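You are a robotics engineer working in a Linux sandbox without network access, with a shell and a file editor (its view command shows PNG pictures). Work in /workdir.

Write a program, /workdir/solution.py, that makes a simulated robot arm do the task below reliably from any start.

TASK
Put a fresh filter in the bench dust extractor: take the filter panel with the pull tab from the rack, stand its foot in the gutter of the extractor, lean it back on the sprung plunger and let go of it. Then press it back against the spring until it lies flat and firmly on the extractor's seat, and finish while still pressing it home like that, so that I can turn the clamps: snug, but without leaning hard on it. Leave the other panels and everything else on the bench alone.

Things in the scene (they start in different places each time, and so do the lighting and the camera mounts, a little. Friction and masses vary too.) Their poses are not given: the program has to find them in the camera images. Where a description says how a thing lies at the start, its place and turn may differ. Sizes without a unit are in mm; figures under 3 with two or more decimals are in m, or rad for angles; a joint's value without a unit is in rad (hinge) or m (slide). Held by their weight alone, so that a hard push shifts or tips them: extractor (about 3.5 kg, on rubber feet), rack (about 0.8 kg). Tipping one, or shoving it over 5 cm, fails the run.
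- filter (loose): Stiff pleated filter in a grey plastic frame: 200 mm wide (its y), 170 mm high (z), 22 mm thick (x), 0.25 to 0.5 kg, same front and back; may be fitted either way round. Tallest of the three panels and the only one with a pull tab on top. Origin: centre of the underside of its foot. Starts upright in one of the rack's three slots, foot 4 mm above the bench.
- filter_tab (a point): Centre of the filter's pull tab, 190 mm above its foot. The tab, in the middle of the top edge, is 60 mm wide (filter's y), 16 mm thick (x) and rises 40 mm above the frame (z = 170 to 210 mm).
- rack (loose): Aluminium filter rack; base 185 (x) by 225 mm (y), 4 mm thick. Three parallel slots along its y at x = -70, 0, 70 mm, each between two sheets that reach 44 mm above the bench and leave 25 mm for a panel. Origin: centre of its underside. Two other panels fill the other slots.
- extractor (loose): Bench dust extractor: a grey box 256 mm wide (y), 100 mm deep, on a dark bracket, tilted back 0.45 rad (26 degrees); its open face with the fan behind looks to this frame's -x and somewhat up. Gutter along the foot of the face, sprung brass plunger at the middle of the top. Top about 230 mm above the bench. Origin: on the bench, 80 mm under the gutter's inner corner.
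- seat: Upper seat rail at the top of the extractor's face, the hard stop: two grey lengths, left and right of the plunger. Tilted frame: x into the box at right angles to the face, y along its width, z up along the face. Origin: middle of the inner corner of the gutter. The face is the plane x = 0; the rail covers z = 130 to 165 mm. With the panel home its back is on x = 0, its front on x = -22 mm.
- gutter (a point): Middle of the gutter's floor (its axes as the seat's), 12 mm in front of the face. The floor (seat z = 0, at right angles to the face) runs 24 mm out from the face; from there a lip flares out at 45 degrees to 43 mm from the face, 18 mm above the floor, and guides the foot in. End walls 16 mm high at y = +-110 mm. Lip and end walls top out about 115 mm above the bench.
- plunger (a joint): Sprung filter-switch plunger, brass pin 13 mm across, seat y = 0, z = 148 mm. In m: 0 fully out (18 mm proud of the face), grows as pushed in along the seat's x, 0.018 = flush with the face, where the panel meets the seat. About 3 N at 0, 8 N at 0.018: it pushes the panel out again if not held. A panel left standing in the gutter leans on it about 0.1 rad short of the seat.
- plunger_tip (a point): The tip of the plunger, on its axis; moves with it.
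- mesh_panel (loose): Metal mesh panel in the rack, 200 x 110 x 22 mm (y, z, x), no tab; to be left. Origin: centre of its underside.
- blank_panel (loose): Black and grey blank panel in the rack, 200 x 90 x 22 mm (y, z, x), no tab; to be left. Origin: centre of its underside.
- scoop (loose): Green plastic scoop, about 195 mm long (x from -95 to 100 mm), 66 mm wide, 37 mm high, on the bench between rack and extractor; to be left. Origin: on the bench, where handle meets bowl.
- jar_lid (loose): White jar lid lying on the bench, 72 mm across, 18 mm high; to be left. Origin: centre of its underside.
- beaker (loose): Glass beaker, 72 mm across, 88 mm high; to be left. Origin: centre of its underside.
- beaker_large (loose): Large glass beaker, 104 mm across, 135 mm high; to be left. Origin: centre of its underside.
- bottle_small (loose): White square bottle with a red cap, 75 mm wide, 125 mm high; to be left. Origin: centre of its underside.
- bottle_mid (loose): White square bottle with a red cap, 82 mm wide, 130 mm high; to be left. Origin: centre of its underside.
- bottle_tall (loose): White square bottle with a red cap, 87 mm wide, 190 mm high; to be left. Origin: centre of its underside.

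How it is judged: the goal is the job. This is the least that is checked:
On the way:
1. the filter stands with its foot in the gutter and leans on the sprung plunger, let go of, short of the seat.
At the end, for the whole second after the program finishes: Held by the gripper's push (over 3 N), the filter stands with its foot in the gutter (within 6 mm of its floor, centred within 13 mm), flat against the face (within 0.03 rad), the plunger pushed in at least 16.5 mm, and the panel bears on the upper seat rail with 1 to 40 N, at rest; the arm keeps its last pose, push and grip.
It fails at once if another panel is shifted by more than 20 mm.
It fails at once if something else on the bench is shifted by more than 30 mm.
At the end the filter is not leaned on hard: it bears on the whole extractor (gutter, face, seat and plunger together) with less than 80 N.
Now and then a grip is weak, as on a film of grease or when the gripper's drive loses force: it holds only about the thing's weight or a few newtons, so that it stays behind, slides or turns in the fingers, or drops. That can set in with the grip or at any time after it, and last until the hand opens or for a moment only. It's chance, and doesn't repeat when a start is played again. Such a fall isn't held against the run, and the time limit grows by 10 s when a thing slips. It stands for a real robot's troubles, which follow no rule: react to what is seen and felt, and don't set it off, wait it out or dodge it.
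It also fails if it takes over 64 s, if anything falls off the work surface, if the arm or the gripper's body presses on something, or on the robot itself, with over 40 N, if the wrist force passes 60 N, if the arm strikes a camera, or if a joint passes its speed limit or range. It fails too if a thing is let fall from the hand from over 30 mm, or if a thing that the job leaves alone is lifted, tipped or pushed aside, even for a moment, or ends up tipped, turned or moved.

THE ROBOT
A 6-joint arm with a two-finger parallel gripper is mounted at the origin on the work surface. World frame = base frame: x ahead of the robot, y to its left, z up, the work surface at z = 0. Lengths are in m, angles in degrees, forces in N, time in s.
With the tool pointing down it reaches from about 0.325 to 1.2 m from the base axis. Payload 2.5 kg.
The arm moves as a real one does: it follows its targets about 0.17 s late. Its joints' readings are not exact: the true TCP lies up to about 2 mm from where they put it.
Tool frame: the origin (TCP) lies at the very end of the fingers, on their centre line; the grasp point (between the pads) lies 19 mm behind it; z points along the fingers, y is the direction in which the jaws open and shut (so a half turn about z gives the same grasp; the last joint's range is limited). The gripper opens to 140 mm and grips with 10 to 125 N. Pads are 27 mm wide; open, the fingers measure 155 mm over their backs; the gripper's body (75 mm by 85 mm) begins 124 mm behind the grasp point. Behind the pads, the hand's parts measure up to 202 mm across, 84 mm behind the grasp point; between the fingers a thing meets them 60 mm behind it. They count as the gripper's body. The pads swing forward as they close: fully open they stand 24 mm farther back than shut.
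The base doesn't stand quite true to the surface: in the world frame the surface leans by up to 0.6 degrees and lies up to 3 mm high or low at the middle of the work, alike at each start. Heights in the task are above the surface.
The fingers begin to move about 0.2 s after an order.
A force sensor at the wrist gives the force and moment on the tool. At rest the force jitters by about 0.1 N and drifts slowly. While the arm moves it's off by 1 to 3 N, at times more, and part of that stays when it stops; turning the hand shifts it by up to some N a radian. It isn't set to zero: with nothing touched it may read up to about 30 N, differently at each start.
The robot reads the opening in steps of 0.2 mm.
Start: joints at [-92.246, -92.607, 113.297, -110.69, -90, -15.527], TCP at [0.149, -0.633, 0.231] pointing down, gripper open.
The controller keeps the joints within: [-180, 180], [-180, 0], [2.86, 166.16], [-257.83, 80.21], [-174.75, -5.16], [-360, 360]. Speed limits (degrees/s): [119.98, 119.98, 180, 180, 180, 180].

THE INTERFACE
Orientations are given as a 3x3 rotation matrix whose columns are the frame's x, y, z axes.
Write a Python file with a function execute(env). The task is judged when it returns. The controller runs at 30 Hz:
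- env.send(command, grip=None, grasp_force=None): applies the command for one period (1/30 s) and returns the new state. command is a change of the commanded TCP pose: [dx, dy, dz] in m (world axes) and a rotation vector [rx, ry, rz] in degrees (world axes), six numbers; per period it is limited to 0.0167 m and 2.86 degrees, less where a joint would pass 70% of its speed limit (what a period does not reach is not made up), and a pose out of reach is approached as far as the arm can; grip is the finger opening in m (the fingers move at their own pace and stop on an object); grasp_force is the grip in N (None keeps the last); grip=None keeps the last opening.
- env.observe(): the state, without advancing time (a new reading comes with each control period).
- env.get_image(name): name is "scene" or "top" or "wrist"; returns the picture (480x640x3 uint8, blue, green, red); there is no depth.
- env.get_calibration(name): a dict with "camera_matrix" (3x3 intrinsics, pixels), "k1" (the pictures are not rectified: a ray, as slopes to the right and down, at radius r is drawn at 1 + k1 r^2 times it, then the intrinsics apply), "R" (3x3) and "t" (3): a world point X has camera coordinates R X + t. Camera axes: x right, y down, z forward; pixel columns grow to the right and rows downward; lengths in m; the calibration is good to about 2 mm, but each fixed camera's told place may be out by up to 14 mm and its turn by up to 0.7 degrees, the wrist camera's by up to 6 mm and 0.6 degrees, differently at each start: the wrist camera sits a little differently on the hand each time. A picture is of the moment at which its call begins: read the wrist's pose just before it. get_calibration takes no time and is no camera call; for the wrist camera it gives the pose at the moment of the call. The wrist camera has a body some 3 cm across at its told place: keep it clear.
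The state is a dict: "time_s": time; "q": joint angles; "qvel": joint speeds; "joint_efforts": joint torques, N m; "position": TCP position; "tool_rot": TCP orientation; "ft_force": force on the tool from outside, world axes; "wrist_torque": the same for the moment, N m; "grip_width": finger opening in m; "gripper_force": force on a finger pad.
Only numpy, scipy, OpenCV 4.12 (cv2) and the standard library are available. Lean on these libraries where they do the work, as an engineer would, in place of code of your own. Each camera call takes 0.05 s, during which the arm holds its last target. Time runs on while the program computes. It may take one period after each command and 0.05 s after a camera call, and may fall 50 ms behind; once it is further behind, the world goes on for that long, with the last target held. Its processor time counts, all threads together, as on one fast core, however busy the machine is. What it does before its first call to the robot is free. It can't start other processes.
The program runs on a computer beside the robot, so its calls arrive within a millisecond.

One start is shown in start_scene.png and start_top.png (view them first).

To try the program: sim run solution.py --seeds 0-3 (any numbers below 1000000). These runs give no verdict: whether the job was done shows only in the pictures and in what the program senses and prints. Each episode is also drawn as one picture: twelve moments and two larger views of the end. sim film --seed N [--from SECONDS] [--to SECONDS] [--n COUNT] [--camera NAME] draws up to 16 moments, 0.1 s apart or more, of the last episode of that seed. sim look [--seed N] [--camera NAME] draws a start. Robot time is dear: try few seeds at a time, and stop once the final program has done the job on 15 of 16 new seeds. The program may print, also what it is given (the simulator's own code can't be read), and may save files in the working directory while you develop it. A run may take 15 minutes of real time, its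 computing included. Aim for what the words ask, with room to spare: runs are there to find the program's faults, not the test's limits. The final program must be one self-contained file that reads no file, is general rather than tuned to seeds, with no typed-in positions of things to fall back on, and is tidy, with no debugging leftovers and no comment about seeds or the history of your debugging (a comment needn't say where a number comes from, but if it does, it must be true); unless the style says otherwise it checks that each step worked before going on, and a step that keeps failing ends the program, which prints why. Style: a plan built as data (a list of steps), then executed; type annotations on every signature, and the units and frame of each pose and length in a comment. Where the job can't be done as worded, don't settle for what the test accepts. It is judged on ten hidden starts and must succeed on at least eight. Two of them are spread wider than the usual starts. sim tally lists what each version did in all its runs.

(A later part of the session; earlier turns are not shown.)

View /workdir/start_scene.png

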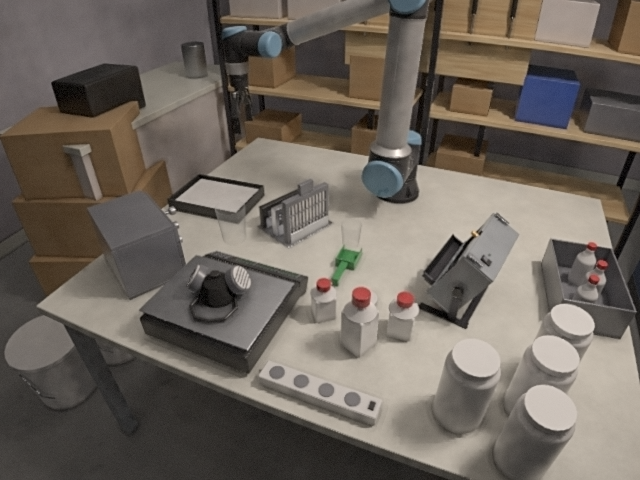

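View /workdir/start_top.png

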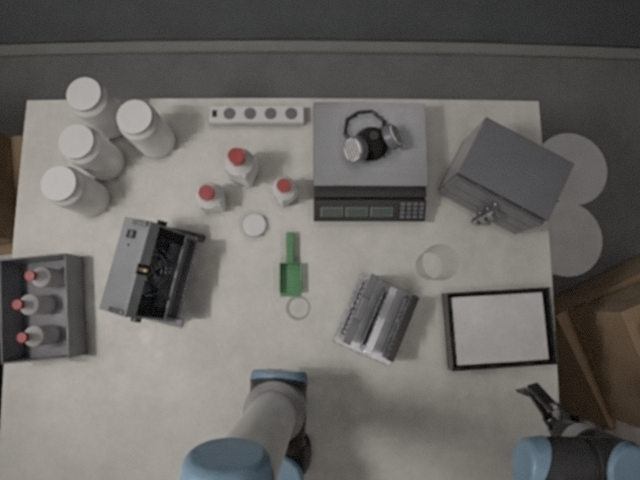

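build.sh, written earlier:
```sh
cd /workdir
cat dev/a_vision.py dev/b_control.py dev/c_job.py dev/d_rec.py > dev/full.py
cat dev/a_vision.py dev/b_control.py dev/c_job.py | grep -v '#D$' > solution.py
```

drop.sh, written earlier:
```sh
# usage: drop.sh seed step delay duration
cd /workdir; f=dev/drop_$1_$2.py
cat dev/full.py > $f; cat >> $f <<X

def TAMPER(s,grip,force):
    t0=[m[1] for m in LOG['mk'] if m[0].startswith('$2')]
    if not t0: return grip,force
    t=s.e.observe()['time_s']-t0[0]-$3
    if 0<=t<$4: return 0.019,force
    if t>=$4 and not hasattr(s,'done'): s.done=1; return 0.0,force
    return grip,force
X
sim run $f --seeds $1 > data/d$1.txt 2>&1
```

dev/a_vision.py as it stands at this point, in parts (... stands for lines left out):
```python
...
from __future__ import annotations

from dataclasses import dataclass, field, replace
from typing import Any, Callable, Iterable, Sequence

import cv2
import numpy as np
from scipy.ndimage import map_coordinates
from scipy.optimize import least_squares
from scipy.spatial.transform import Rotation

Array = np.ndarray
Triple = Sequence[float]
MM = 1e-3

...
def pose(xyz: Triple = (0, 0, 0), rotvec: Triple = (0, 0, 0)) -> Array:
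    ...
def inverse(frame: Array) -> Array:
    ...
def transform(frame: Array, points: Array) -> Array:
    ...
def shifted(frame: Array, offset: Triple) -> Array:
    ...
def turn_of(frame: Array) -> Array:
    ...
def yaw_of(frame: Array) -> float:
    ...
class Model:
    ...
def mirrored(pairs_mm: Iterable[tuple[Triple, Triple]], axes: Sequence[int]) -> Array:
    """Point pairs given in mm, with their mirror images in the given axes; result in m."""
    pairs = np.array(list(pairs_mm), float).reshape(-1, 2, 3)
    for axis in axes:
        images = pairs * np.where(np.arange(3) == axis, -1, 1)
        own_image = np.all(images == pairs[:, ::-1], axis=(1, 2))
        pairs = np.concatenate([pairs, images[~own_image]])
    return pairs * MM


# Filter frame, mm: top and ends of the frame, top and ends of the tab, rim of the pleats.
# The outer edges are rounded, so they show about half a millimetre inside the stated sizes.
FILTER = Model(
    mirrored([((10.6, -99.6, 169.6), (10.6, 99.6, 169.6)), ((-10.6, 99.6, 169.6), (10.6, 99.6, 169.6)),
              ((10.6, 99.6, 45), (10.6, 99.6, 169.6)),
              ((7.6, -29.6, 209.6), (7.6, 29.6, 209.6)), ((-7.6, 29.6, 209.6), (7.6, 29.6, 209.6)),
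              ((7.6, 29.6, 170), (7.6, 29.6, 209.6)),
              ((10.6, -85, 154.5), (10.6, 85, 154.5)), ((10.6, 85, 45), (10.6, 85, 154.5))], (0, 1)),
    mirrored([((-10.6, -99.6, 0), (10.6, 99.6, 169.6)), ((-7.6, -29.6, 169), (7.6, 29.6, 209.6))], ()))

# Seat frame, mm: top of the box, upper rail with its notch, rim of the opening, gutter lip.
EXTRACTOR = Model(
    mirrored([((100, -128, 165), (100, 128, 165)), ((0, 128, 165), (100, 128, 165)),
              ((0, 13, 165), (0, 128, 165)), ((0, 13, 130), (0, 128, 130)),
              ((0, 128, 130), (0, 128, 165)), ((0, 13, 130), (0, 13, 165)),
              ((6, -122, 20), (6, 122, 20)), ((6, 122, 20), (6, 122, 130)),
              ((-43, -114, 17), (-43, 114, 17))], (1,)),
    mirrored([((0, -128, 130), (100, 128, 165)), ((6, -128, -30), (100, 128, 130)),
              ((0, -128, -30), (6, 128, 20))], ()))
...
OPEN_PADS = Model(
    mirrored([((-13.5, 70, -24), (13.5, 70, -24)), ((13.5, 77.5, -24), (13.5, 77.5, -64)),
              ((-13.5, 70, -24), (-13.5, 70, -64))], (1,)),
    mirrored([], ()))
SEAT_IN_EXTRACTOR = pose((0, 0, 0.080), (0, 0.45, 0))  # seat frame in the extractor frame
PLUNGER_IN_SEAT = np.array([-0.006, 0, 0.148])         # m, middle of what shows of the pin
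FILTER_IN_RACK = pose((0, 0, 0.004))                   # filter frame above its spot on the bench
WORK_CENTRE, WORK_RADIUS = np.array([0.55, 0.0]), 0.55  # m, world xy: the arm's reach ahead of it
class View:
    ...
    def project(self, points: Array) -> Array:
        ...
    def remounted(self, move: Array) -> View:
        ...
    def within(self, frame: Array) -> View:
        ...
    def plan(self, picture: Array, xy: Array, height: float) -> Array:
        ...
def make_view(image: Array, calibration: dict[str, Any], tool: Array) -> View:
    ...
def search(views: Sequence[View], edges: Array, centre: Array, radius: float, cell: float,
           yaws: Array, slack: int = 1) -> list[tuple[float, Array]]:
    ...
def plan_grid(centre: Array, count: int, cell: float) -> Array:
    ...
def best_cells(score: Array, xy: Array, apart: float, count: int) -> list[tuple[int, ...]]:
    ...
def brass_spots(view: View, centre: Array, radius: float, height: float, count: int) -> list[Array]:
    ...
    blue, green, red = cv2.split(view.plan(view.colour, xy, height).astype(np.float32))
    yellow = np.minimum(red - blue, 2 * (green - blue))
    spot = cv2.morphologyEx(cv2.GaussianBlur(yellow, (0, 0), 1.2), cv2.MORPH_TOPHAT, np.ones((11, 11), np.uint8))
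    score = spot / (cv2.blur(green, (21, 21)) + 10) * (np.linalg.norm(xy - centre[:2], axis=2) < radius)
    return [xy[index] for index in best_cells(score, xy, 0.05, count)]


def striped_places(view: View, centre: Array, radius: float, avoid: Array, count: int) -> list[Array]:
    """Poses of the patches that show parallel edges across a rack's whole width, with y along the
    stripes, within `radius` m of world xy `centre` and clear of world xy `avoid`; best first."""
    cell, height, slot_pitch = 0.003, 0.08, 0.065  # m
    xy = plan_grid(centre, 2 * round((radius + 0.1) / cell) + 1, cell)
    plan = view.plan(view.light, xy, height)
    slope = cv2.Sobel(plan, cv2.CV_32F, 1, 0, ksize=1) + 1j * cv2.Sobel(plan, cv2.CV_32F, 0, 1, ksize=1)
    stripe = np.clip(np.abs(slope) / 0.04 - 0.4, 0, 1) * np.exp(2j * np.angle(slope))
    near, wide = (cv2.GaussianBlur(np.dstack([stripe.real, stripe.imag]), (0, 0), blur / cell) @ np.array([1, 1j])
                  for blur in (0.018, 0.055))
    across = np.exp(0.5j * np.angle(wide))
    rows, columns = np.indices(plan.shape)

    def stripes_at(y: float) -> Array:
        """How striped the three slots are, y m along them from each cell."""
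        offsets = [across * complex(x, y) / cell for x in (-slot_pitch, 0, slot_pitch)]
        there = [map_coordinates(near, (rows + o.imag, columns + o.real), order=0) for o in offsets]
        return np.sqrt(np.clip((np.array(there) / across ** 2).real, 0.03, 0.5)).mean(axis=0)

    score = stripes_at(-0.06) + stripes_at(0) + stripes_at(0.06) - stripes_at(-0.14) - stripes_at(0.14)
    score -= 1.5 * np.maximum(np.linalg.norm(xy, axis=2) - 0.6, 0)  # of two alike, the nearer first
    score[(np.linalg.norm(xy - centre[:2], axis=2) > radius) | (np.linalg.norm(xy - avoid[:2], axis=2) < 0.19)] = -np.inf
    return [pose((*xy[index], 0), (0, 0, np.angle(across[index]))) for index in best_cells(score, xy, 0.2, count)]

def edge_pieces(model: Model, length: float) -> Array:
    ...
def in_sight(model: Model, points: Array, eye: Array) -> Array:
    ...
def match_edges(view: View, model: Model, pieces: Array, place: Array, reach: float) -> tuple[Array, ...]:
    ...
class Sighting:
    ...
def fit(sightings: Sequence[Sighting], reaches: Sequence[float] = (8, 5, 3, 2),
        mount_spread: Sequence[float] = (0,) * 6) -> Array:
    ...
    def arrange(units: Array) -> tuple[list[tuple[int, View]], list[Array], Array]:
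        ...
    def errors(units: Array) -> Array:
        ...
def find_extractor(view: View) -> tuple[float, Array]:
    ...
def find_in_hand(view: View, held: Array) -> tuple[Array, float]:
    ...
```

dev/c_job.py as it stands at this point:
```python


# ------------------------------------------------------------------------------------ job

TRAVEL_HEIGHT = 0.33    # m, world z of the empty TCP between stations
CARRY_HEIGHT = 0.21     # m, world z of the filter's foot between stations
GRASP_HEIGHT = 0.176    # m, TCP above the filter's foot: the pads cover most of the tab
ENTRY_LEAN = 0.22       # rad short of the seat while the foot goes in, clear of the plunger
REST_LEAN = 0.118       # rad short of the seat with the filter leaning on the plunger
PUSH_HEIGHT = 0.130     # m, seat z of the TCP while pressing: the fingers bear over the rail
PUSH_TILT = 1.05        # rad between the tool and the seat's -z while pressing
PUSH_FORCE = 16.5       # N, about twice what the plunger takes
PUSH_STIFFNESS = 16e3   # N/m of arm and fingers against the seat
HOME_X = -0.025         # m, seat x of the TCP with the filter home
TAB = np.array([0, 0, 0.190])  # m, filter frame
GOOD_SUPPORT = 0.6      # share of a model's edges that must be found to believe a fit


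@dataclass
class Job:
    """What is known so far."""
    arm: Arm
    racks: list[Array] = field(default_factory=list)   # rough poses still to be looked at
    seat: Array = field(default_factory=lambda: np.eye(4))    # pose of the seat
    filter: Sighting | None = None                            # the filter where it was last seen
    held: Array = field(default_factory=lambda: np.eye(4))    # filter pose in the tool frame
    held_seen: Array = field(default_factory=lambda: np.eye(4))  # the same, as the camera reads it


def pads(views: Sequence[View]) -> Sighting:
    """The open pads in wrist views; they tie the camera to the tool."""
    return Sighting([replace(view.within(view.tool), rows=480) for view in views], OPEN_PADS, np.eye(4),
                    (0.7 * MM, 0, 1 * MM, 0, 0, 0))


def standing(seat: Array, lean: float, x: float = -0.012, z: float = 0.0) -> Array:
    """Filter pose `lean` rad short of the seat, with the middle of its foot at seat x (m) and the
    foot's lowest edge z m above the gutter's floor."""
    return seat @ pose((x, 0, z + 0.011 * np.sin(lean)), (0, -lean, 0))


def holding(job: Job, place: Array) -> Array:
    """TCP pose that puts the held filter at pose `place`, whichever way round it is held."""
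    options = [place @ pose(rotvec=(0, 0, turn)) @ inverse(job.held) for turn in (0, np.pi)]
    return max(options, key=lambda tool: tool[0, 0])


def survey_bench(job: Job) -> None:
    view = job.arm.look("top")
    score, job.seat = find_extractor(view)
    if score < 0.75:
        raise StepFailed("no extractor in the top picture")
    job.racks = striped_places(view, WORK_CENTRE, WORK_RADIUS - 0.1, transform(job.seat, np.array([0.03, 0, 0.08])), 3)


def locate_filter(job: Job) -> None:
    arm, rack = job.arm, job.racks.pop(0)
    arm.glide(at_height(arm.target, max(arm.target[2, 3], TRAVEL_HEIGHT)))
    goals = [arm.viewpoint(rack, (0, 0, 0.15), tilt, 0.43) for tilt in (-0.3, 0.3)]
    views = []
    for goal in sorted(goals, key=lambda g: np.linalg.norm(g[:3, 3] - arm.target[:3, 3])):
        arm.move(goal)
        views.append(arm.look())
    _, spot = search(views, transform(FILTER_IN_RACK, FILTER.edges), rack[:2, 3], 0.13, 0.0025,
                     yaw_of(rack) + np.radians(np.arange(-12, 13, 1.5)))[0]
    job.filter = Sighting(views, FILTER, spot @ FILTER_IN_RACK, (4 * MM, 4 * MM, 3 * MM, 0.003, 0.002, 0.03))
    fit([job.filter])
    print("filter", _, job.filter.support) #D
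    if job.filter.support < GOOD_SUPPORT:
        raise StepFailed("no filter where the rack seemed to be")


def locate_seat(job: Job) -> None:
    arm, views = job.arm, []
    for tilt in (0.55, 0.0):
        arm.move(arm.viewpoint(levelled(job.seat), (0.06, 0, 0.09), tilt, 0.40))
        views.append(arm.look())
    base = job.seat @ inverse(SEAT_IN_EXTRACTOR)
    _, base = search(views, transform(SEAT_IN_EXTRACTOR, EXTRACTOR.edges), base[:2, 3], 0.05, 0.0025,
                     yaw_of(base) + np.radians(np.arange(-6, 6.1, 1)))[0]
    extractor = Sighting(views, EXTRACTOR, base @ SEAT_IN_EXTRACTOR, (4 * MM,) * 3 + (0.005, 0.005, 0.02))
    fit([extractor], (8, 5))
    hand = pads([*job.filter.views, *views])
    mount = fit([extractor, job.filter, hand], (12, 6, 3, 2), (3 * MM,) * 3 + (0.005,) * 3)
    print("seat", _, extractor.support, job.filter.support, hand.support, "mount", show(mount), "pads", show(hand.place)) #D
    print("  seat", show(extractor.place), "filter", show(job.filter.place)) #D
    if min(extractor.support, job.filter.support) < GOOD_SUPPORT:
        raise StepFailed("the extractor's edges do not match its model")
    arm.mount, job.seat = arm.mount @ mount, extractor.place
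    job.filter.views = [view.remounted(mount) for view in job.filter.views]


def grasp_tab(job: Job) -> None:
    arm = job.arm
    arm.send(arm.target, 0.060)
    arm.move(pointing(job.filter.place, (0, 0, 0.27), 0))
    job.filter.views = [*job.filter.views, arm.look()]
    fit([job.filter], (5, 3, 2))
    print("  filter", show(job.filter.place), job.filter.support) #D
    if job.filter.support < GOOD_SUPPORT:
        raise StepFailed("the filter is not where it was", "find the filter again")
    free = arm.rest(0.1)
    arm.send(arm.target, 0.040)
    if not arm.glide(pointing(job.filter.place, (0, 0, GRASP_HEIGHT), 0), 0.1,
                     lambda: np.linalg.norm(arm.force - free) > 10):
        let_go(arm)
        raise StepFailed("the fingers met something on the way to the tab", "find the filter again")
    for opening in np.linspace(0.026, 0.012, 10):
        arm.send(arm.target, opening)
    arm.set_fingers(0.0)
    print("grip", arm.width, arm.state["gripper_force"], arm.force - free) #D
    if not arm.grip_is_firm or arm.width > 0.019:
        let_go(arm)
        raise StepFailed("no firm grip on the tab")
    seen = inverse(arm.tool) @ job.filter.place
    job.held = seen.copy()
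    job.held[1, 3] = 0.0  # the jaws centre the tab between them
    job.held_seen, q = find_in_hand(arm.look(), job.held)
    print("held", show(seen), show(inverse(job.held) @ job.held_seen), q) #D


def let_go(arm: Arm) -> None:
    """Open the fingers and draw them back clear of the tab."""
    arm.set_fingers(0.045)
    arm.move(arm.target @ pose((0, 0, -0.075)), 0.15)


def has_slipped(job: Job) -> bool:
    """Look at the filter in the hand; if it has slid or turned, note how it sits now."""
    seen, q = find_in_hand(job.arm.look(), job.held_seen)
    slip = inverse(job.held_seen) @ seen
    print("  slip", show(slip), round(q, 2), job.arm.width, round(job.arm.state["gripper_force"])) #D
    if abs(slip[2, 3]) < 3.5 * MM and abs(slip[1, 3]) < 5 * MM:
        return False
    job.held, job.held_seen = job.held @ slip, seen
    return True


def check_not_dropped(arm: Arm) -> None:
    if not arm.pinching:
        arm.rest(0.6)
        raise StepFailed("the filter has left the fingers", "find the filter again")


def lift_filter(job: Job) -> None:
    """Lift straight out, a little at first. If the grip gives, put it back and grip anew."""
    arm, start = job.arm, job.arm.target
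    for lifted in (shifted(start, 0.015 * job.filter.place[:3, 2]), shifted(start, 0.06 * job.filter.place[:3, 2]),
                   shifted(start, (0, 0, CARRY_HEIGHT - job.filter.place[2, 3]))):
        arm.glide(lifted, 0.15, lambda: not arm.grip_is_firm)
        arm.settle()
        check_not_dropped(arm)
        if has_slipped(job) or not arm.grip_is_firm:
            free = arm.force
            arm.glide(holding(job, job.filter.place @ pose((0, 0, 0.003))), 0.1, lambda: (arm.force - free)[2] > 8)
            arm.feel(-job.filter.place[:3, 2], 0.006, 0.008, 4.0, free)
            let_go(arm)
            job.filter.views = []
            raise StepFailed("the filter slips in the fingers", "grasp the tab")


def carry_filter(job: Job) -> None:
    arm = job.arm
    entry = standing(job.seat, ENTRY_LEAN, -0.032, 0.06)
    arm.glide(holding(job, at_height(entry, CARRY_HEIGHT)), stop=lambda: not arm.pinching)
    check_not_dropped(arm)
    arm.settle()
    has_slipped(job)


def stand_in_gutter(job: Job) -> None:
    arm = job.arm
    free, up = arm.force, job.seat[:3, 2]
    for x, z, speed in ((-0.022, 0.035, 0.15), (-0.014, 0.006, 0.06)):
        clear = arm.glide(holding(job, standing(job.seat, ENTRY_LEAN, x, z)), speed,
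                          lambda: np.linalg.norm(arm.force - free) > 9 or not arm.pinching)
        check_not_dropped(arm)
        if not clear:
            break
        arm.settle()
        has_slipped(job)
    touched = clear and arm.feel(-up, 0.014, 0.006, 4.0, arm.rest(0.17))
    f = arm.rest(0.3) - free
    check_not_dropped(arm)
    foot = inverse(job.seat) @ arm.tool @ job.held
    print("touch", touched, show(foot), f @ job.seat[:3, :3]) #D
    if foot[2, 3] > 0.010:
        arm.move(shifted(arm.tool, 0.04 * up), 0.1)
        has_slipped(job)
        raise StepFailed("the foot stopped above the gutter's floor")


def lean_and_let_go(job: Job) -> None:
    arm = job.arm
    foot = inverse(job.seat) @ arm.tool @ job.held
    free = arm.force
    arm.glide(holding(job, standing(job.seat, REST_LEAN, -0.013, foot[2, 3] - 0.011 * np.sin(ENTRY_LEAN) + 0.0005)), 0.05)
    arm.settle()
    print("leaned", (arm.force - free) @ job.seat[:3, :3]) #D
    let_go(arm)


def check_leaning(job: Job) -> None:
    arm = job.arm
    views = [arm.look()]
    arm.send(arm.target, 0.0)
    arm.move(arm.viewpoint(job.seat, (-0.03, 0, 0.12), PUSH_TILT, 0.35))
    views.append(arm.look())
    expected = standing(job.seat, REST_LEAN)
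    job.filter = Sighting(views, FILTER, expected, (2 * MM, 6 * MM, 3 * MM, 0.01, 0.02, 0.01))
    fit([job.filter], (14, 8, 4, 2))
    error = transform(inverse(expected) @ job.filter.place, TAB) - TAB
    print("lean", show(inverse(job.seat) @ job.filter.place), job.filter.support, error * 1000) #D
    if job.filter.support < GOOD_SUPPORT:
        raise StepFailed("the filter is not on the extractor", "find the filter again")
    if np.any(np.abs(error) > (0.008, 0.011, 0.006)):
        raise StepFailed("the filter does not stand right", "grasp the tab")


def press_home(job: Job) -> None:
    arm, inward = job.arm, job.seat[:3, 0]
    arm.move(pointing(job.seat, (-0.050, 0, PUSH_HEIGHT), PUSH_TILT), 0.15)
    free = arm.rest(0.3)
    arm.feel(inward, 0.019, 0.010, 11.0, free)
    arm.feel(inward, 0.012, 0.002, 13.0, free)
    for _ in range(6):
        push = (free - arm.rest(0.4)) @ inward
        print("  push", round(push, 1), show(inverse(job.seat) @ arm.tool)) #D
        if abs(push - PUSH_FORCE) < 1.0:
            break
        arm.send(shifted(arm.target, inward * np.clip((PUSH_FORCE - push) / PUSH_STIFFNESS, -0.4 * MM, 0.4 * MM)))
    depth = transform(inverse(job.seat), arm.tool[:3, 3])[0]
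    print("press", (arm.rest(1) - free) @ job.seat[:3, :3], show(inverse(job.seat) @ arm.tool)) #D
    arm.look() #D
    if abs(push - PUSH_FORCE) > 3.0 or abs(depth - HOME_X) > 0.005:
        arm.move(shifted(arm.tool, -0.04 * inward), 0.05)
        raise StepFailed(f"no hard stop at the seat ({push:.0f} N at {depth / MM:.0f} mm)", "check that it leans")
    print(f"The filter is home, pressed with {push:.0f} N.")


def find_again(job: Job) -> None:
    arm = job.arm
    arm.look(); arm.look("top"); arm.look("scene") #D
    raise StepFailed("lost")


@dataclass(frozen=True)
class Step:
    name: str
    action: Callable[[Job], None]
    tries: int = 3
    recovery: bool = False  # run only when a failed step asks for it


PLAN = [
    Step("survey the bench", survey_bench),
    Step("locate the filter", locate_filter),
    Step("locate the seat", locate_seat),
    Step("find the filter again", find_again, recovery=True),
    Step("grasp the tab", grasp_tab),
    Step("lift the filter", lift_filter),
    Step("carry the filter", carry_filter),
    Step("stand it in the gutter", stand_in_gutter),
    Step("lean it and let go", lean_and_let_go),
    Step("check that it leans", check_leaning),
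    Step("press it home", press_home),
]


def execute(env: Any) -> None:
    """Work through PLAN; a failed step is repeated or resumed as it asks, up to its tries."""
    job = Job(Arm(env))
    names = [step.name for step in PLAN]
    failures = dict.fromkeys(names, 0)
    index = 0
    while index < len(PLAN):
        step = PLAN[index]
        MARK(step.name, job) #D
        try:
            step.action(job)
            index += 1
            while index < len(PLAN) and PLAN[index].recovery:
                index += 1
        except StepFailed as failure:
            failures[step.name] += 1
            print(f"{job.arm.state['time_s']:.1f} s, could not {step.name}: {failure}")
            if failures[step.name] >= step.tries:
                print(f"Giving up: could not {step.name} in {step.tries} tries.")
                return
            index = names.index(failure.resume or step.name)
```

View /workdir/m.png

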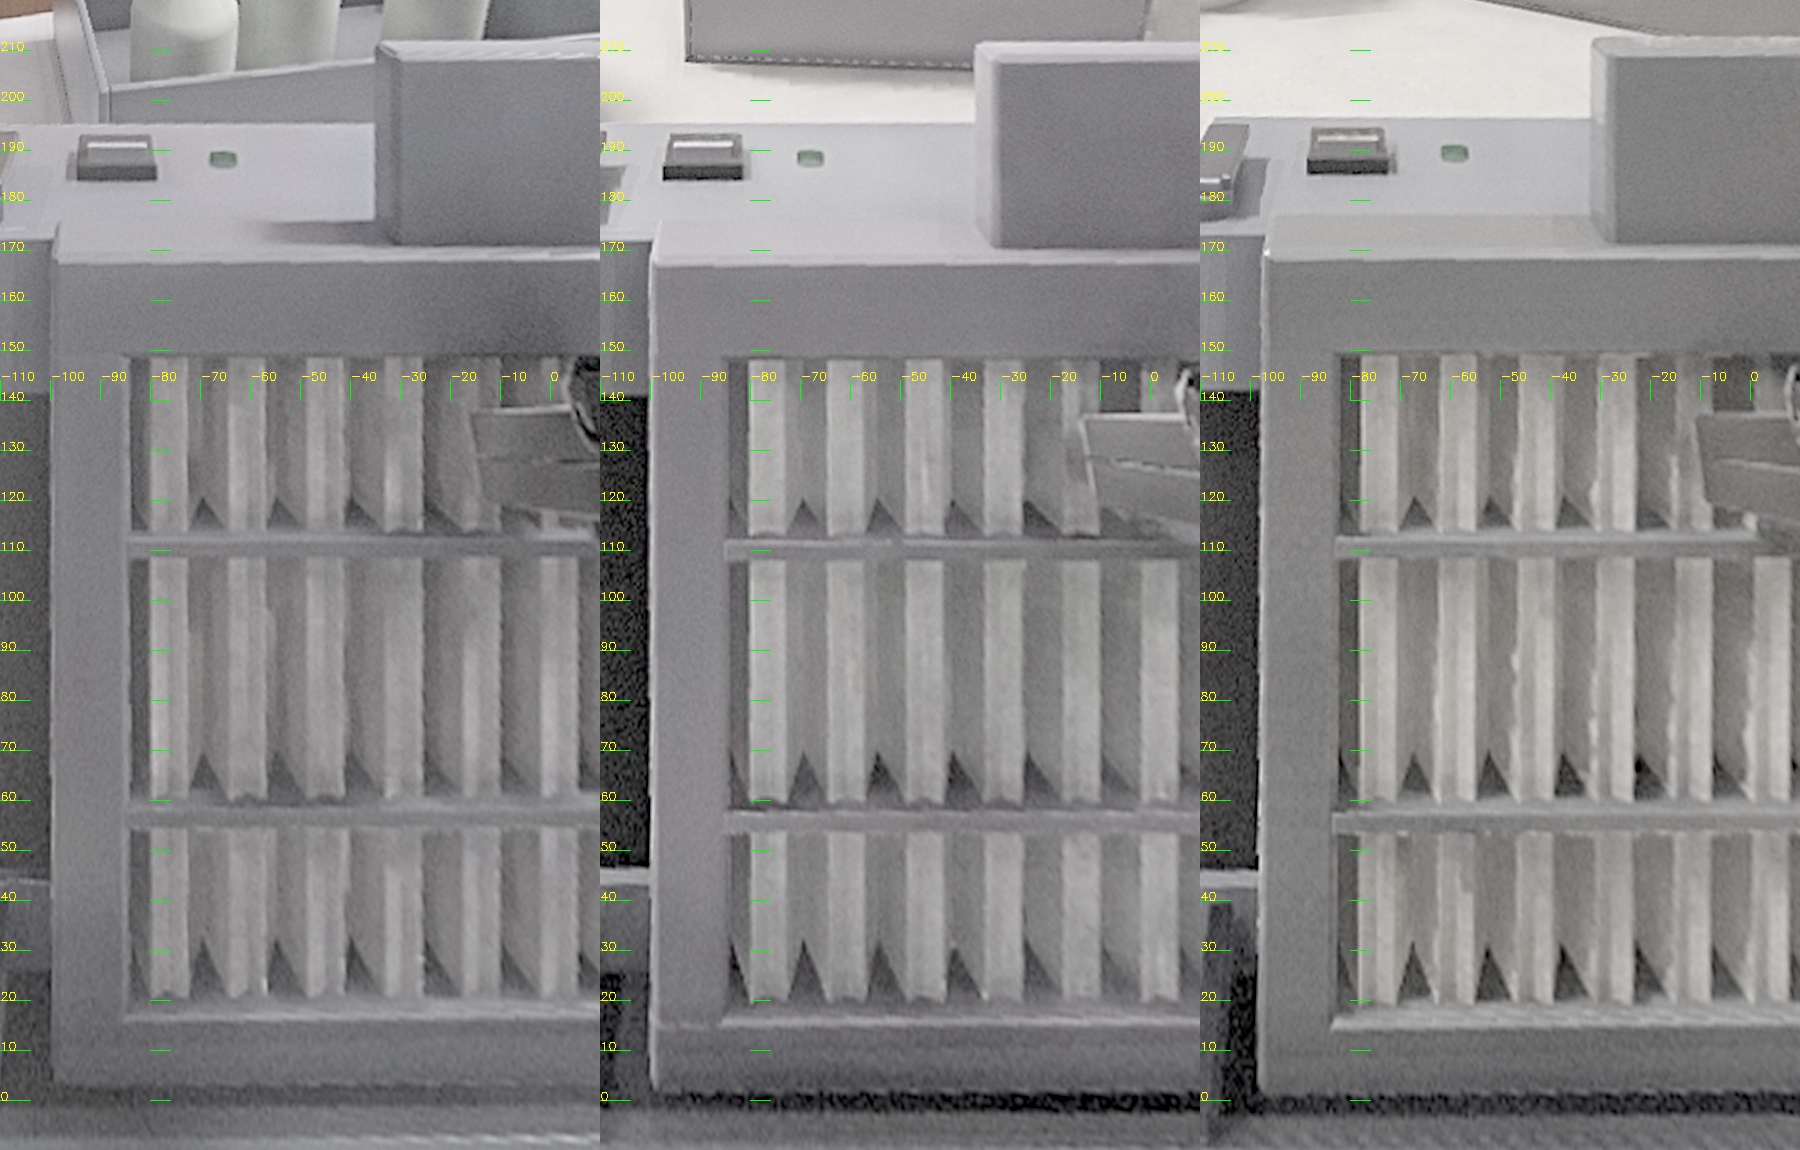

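```bash
cd /workdir; python3 - <<'E'
s=open('dev/a_vision.py').read()
s=s.replace("((10.6, -85, 154.5), (10.6, 85, 154.5)), ((10.6, 85, 45), (10.6, 85, 154.5))]","((10.6, -85.5, 151.5), (10.6, 85.5, 151.5)), ((10.6, 85.5, 45), (10.6, 85.5, 151.5))]")
s=s.replace("# Seat frame, mm: top","""# The same with its foot, which the rack and the gutter hide, for a filter that has fallen.
WHOLE_FILTER = Model(
    np.concatenate([FILTER.edges, mirrored([((10.6, -99.6, 0.4), (10.6, 99.6, 0.4)),
                                            ((10.6, 99.6, 0.4), (10.6, 99.6, 45)),
                                            ((10.6, -85.5, 18.5), (10.6, 85.5, 18.5))], (0, 1))]),
    FILTER.solids)

# Seat frame, mm: top""")
s=s.replace("import least_squares","import differential_evolution, least_squares")
s+='''

def stripe_field(light: Array, blurs: Sequence[float], full_step: float) -> list[Array]:
    """For each blur (pixels), the local edge direction as a complex number whose angle is twice
    that of the slope, and whose size nears 1 among parallel edges of `full_step` or more."""
    slope = cv2.Sobel(light, cv2.CV_32F, 1, 0, ksize=1) + 1j * cv2.Sobel(light, cv2.CV_32F, 0, 1, ksize=1)
    stripe = np.clip(np.abs(slope) / full_step - 0.4, 0, 1) * np.exp(2j * np.angle(slope))
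    return [cv2.GaussianBlur(np.dstack([stripe.real, stripe.imag]), (0, 0), blur) @ np.array([1, 1j])
            for blur in blurs]


def pleated_places(views: Sequence[View], near: Array, seed: int) -> list[Array]:
    """Filter poses that lay its window over the pleats in the views, about world xy `near` (m):
    one place, with the tab at either end."""
    # Probes on the upper face (m, from its middle): pleats, then the plain frame above and below
    # them, then the frame's top and bottom edges, whose stripes run the other way.
    groups = [([(y, z) for y in np.linspace(-80, 80, 7) for z in (-58, -42, -12, 12, 42, 58)], 1.0),
              ([(y, z) for y in (-116, 116) for z in (-50, -17, 17, 50)], -0.25),
              ([(y, z) for y in np.linspace(-85, 85, 6) for z in (-84, -76, 76, 84)], -0.5)]
    probes = np.array([(11, y, z) for points, _ in groups for y, z in points]) * MM
    weights = np.concatenate([np.full(len(points), weight / len(points)) for points, weight in groups])
    fields = [stripe_field(view.light, [2.5], 0.08)[0] for view in views]

    def cost(trials: Array) -> Array:
        rotations = Rotation.from_euler("ZXY", trials[3:].T).as_matrix()
        points = np.einsum("nij,pj->npi", rotations, probes) + trials[:3].T[:, None]
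        total = 0.0
        for view, stripes in zip(views, fields):
            pixels = view.project(points)
            along = (view.project(points[:, 0] + 0.01 * rotations[..., 2]) - pixels[:, 0]) @ np.array([1, 1j])
            seen = map_coordinates(stripes, (pixels[..., 1], pixels[..., 0]), order=0) * (pixels[..., 1] < view.rows + 40)
            facing = np.sum((view.camera[:3, 3] - trials[:3].T) * rotations[..., 0], axis=1)
            total = total + (seen * np.exp(-2j * np.angle(along))[:, None]).real @ weights * np.clip(facing / 0.15, 0, 1)
        return total

    bounds = [(near[0] - 0.2, near[0] + 0.2), (near[1] - 0.25, near[1] + 0.25), (0.01, 0.2),
              (-np.pi, np.pi), (-0.5, 0.5), (-1.8, 0)]  # middle (m); yaw, roll, lean (rad)
    best = differential_evolution(cost, bounds, strategy="randtobest1bin", popsize=40, maxiter=70, tol=0.005,
                                  rng=seed, polish=False, vectorized=True, updating="deferred").x
    middle = pose(best[:3], Rotation.from_euler("ZXY", best[3:]).as_rotvec())
    return [middle @ pose(rotvec=(flip, 0, 0)) @ pose((0, 0, -0.085)) for flip in (0, np.pi)]


def best_fit(views: Sequence[View], guesses: Iterable[Array]) -> Sighting:
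    """Of several rough poses of a filter that may lie any way, the one that fits the views best."""
    sightings = [Sighting(views, WHOLE_FILTER, guess, (0.008,) * 3 + (0.07,) * 3) for guess in guesses]
    for sighting in sightings:
        fit([sighting], (10, 6, 4, 2))
    return max(sightings, key=lambda sighting: sighting.support)
'''
a=s.index("    slope = cv2.Sobel(plan");b=s.index("    across = np.exp(0.5j")
s=s[:a]+"    near, wide = stripe_field(plan, (0.018 / cell, 0.055 / cell), 0.04)\n"+s[b:]
a=s.index("def stripe_field");b=s.index("def pleated_places");blk=s[a:b];s=s[:a]+s[b:]
s=s.replace("def striped_places",blk+"def striped_places")
open('dev/a_vision.py','w').write(s)

s=open('dev/c_job.py').read()
a=s.index('def find_again');b=s.index('@dataclass(frozen=True)\nclass Step')
s=s[:a]+'''def find_again(job: Job) -> None:
    """Look for the filter around the place where it was last, however it has come to rest."""
    arm = job.arm
    arm.glide(at_height(arm.target, max(arm.target[2, 3], TRAVEL_HEIGHT)))
    arm.send(arm.target, OPEN)
    near = transform(job.filter.place, FILTER_MIDDLE)
    views = look_from_both_sides(arm, pose((*near[:2], 0), (0, 0, np.pi / 2)), 0.08, 0.6)
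    arm.look("top") #D
    guesses = [job.slot, standing(job.seat, REST_LEAN)]
    job.filter = best_fit(views, guesses + [place for seed in range(3) for place in pleated_places(views, near, seed)])
    print("found", show(job.filter.place), job.filter.support) #D
    raise StepFailed("lost")


'''+s[b:]
s=s.replace("find_again, recovery","find_again, tries=1, recovery")
s=s.replace('''    goals = [arm.viewpoint(rack, (0, 0, 0.15), tilt, 0.43) for tilt in (-0.3, 0.3)]
    views = []
    for goal in sorted(goals, key=lambda g: np.linalg.norm(g[:3, 3] - arm.target[:3, 3])):
        arm.move(goal)
        views.append(arm.look())
''','''    views = look_from_both_sides(arm, rack, 0.15, 0.43)
''')
s=s.replace('''def survey_bench''','''def look_from_both_sides(arm: Arm, spot: Array, height: float, distance: float) -> list[View]:
    """Wrist views, from `distance` m and from its -x and +x, of the point `height` m above pose `spot`."""
    goals = [arm.viewpoint(spot, (0, 0, height), tilt, distance) for tilt in (-0.3, 0.3)]
    views = []
    for goal in sorted(goals, key=lambda goal: np.linalg.norm(goal[:3, 3] - arm.target[:3, 3])):
        arm.move(goal)
        views.append(arm.look())
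    return views


def survey_bench''')
s=s.replace("arm.mount, job.seat = arm.mount @ mount, extractor.place","arm.mount, job.seat, job.slot = arm.mount @ mount, extractor.place, job.filter.place")
s=s.replace("    filter: Sighting | None","    slot: Array = field(default_factory=lambda: np.eye(4))    # pose of the filter in the rack\n    filter: Sighting | None")
s=s.replace("GOOD_SUPPORT =","FILTER_MIDDLE = np.array([0, 0, 0.085])  # m, filter frame\nGOOD_SUPPORT =")
s=s.replace('''def check_not_dropped(arm: Arm) -> None:
    if not arm.pinching:
        arm.rest(0.6)
''','''def check_not_dropped(job: Job) -> None:
    arm = job.arm
    if not arm.grip_is_firm:
        last_held = arm.tool @ job.held
        arm.rest(0.4)
        if not arm.pinching:
            job.filter.place = last_held
    ''').replace("check_not_dropped(arm)","check_not_dropped(job)")
open('dev/c_job.py','w').write(s)
E
sh dev/build.sh; sh dev/drop.sh 9 lift 2.5 0.3 & sh dev/drop.sh 10 carry 0.4 0.3 & sh dev/drop.sh 11 carry 1.0 0.3 & sh dev/drop.sh 13 carry 1.6 0.3 & wait; cat data/d{9,10,11,13}.txt | grep -v "slip \[-\?0\.  *-\?[01]\.[0-9]* *-\?[01]\. *\]"
python3 - <<'E'
import re,pickle,cv2,numpy as np
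rows=[]
for s in (9,10,11,13):
    L=pickle.load(open(re.search(r'data/r\d+.pkl',open(f'/workdir/data/d{s}.txt').read())[0],'rb'));rows.append(np.hstack([x[3] for x in L['im'][-3:]]))
cv2.imwrite('/workdir/m.png',np.vstack(rows))
E
```

View /workdir/m.png

```text
seed 9: ran (25.46 s, 0.79 s of it while the program computed)
  peaks (forces smoothed over 0.04 s; joint_speed as a share of its limit): {'wrist_N': 1.37, 'joint_speed': 0.42}
  printed:
    filter 0.7889379978179931 0.6226415094339622
    seat 0.8909047444661459 0.8820754716981132 0.6037735849056604 0.625 mount [-2.8 -0.3  2.7] [0.18, -0.03, -0.08] pads [0.  0.  0.5] [0.0, 0.0, 0.0]
      seat [426.2 124.5  77.9] [99.79, 25.74, 0.42] filter [ 451.4 -138.7    2.1] [90.47, 0.02, 0.07]
      filter [ 452.6 -138.8    2.5] [90.14, 0.13, 0.05] 0.6380368098159509
    grip 0.0 0.0 [-0.2  0.   0.1]
    15.1 s, could not grasp the tab: no firm grip on the tab
      filter [ 453.  -137.4    3. ] [88.34, 0.26, 0.09] 0.6714285714285714
    grip 0.0 0.0 [-0.1 -0.   0.2]
    19.6 s, could not grasp the tab: no firm grip on the tab
      filter [ 456.  -136.1   -0.5] [88.19, -0.15, -0.85] 0.7025089605734767
    grip 0.0 0.0 [ 0.  -0.1  0.1]
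    24.2 s, could not grasp the tab: no firm grip on the tab
    Giving up: could not grasp the tab in 3 tries.
    times [('survey', 0.0), ('locate', 0.0), ('locate', 5.3), ('grasp', 8.9), ('grasp', 15.1), ('grasp', 19.6)]
    data/r22340577.pkl
seed 9 drawn, picture: /workdir/pics/film_16_9.png
1 run
seed 10: ran (25.43 s, 3.05 s of it while the program computed)
  peaks (forces smoothed over 0.04 s; joint_speed as a share of its limit): {'wrist_N': 4.63, 'joint_speed': 0.5}
  printed:
    filter 0.7877108097076416 0.9047619047619048
    seat 0.9134883880615234 0.9366515837104072 0.9326923076923077 0.65625 mount [ 4.7 -3.4 -1.7] [0.63, -0.12, -0.25] pads [-0.2  0.   1.2] [0.0, 0.0, 0.0]
      seat [536.4 140.4  79. ] [77.85, 25.86, 0.54] filter [ 493.9 -185.3    0.3] [-69.61, -0.07, -0.01]
      filter [ 493.9 -185.3    0.3] [-69.47, -0.07, -0.02] 0.9154929577464789
    grip 0.01374 78.4903335571289 [-0.4 -0.4  3.8]
    held [ -0.1  -0.3 176.3] [90.0, -0.03, 179.98] [-0.  -0.5 -1. ] [0.0, 0.0, -0.0] 0.7988910675048828
      slip [ 0.  0. -0.] [0.0, 0.0, -0.0] 0.76 0.013511 78
      slip [ 0.  0. -0.] [0.0, 0.0, -0.0] 0.76 0.013511 78
      slip [ 0.  0. -0.] [0.0, 0.0, -0.0] 0.79 0.013511 78
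    18.9 s, could not carry the filter: the filter has left the fingers
    found [499.2 -67.4  67.4] [14.37, -70.34, -85.15] 0.8961038961038961
    21.8 s, could not find the filter again: lost
    Giving up: could not find the filter again in 1 tries.
    times [('survey', 0.0), ('locate', 0.0), ('locate', 5.5), ('grasp', 9.2), ('lift', 14.1), ('carry', 17.5), ('find', 18.9)]
    data/r22352545.pkl
seed 10 drawn, picture: /workdir/pics/film_17_10.png
1 run
seed 11: ran (24.58 s, 1.77 s of it while the program computed)
  peaks (forces smoothed over 0.04 s; joint_speed as a share of its limit): {'wrist_N': 4.84, 'joint_speed': 0.53}
  printed:
    filter 0.873618221282959 0.9385964912280702
    seat 0.870408746931288 0.8669527896995708 0.9035087719298246 0.625 mount [-2.6 -4.7 -1.9] [0.03, -0.02, -0.25] pads [-0.3  0.   0.3] [0.0, 0.0, 0.0]
      seat [533.8 198.3  78.4] [73.92, 26.4, 0.2] filter [ 453.9 -247.2    0.7] [61.28, -0.0, -0.18]
      filter [ 454.6 -246.4    0.7] [61.19, -0.32, -0.26] 0.9352941176470588
    grip 0.01374 78.28832745552063 [0.3 0.1 3.3]
    held [ -0.3  -0.1 176.3] [-90.0, 0.01, -179.97] [0. 0. 0.] [0.0, 0.0, 0.0] 0.8619511723518372
    18.9 s, could not carry the filter: the filter has left the fingers
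    found [438.6   2.6  34.8] [166.43, -85.93, 46.87] 0.8686440677966102
    22.0 s, could not find the filter again: lost
    Giving up: could not find the filter again in 1 tries.
    times [('survey', 0.0), ('locate', 0.0), ('locate', 4.7), ('grasp', 8.5), ('lift', 13.5), ('carry', 16.9), ('find', 18.9)]
    data/r22356108.pkl
seed 11 drawn, picture: /workdir/pics/film_18_11.png
1 run
seed 13: ran (25.58 s, 2.1 s of it while the program computed)
  peaks (forces smoothed over 0.04 s; joint_speed as a share of its limit): {'wrist_N': 5.01, 'joint_speed': 0.47}
  printed:
    filter 0.8394722938537598 0.9307692307692308
    seat 0.8796582221984863 0.8930232558139535 0.9224806201550387 0.625 mount [-2.3 -0.6  2.9] [0.13, -0.34, -0.07] pads [ 0.1  0.  -0.3] [0.0, 0.0, 0.0]
      seat [580.5 158.7  78.5] [81.87, 25.77, 0.35] filter [ 420.5 -315.    -0.5] [66.8, 0.19, 0.14]
      filter [ 420.5 -314.9   -0.4] [66.76, 0.15, 0.19] 0.8823529411764706
    grip 0.01374 78.49183917045593 [-0.3  0.2  3.7]
    held [ -0.3  -0.2 176.3] [-90.0, 0.02, -179.97] [-0.  -0.7  2. ] [0.0, 0.0, -0.5] 0.7913896441459656
    19.9 s, could not carry the filter: the filter has left the fingers
    found [572.6 150.5  81.6] [81.64, 16.76, -0.01] 0.5736842105263158
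    22.8 s, could not find the filter again: lost
    Giving up: could not find the filter again in 1 tries.
    times [('survey', 0.0), ('locate', 0.0), ('locate', 4.9), ('grasp', 8.5), ('lift', 13.9), ('carry', 17.3), ('find', 19.9)]
    data/r22356063.pkl
seed 13 drawn, picture: /workdir/pics/film_19_13.png
1 run
```

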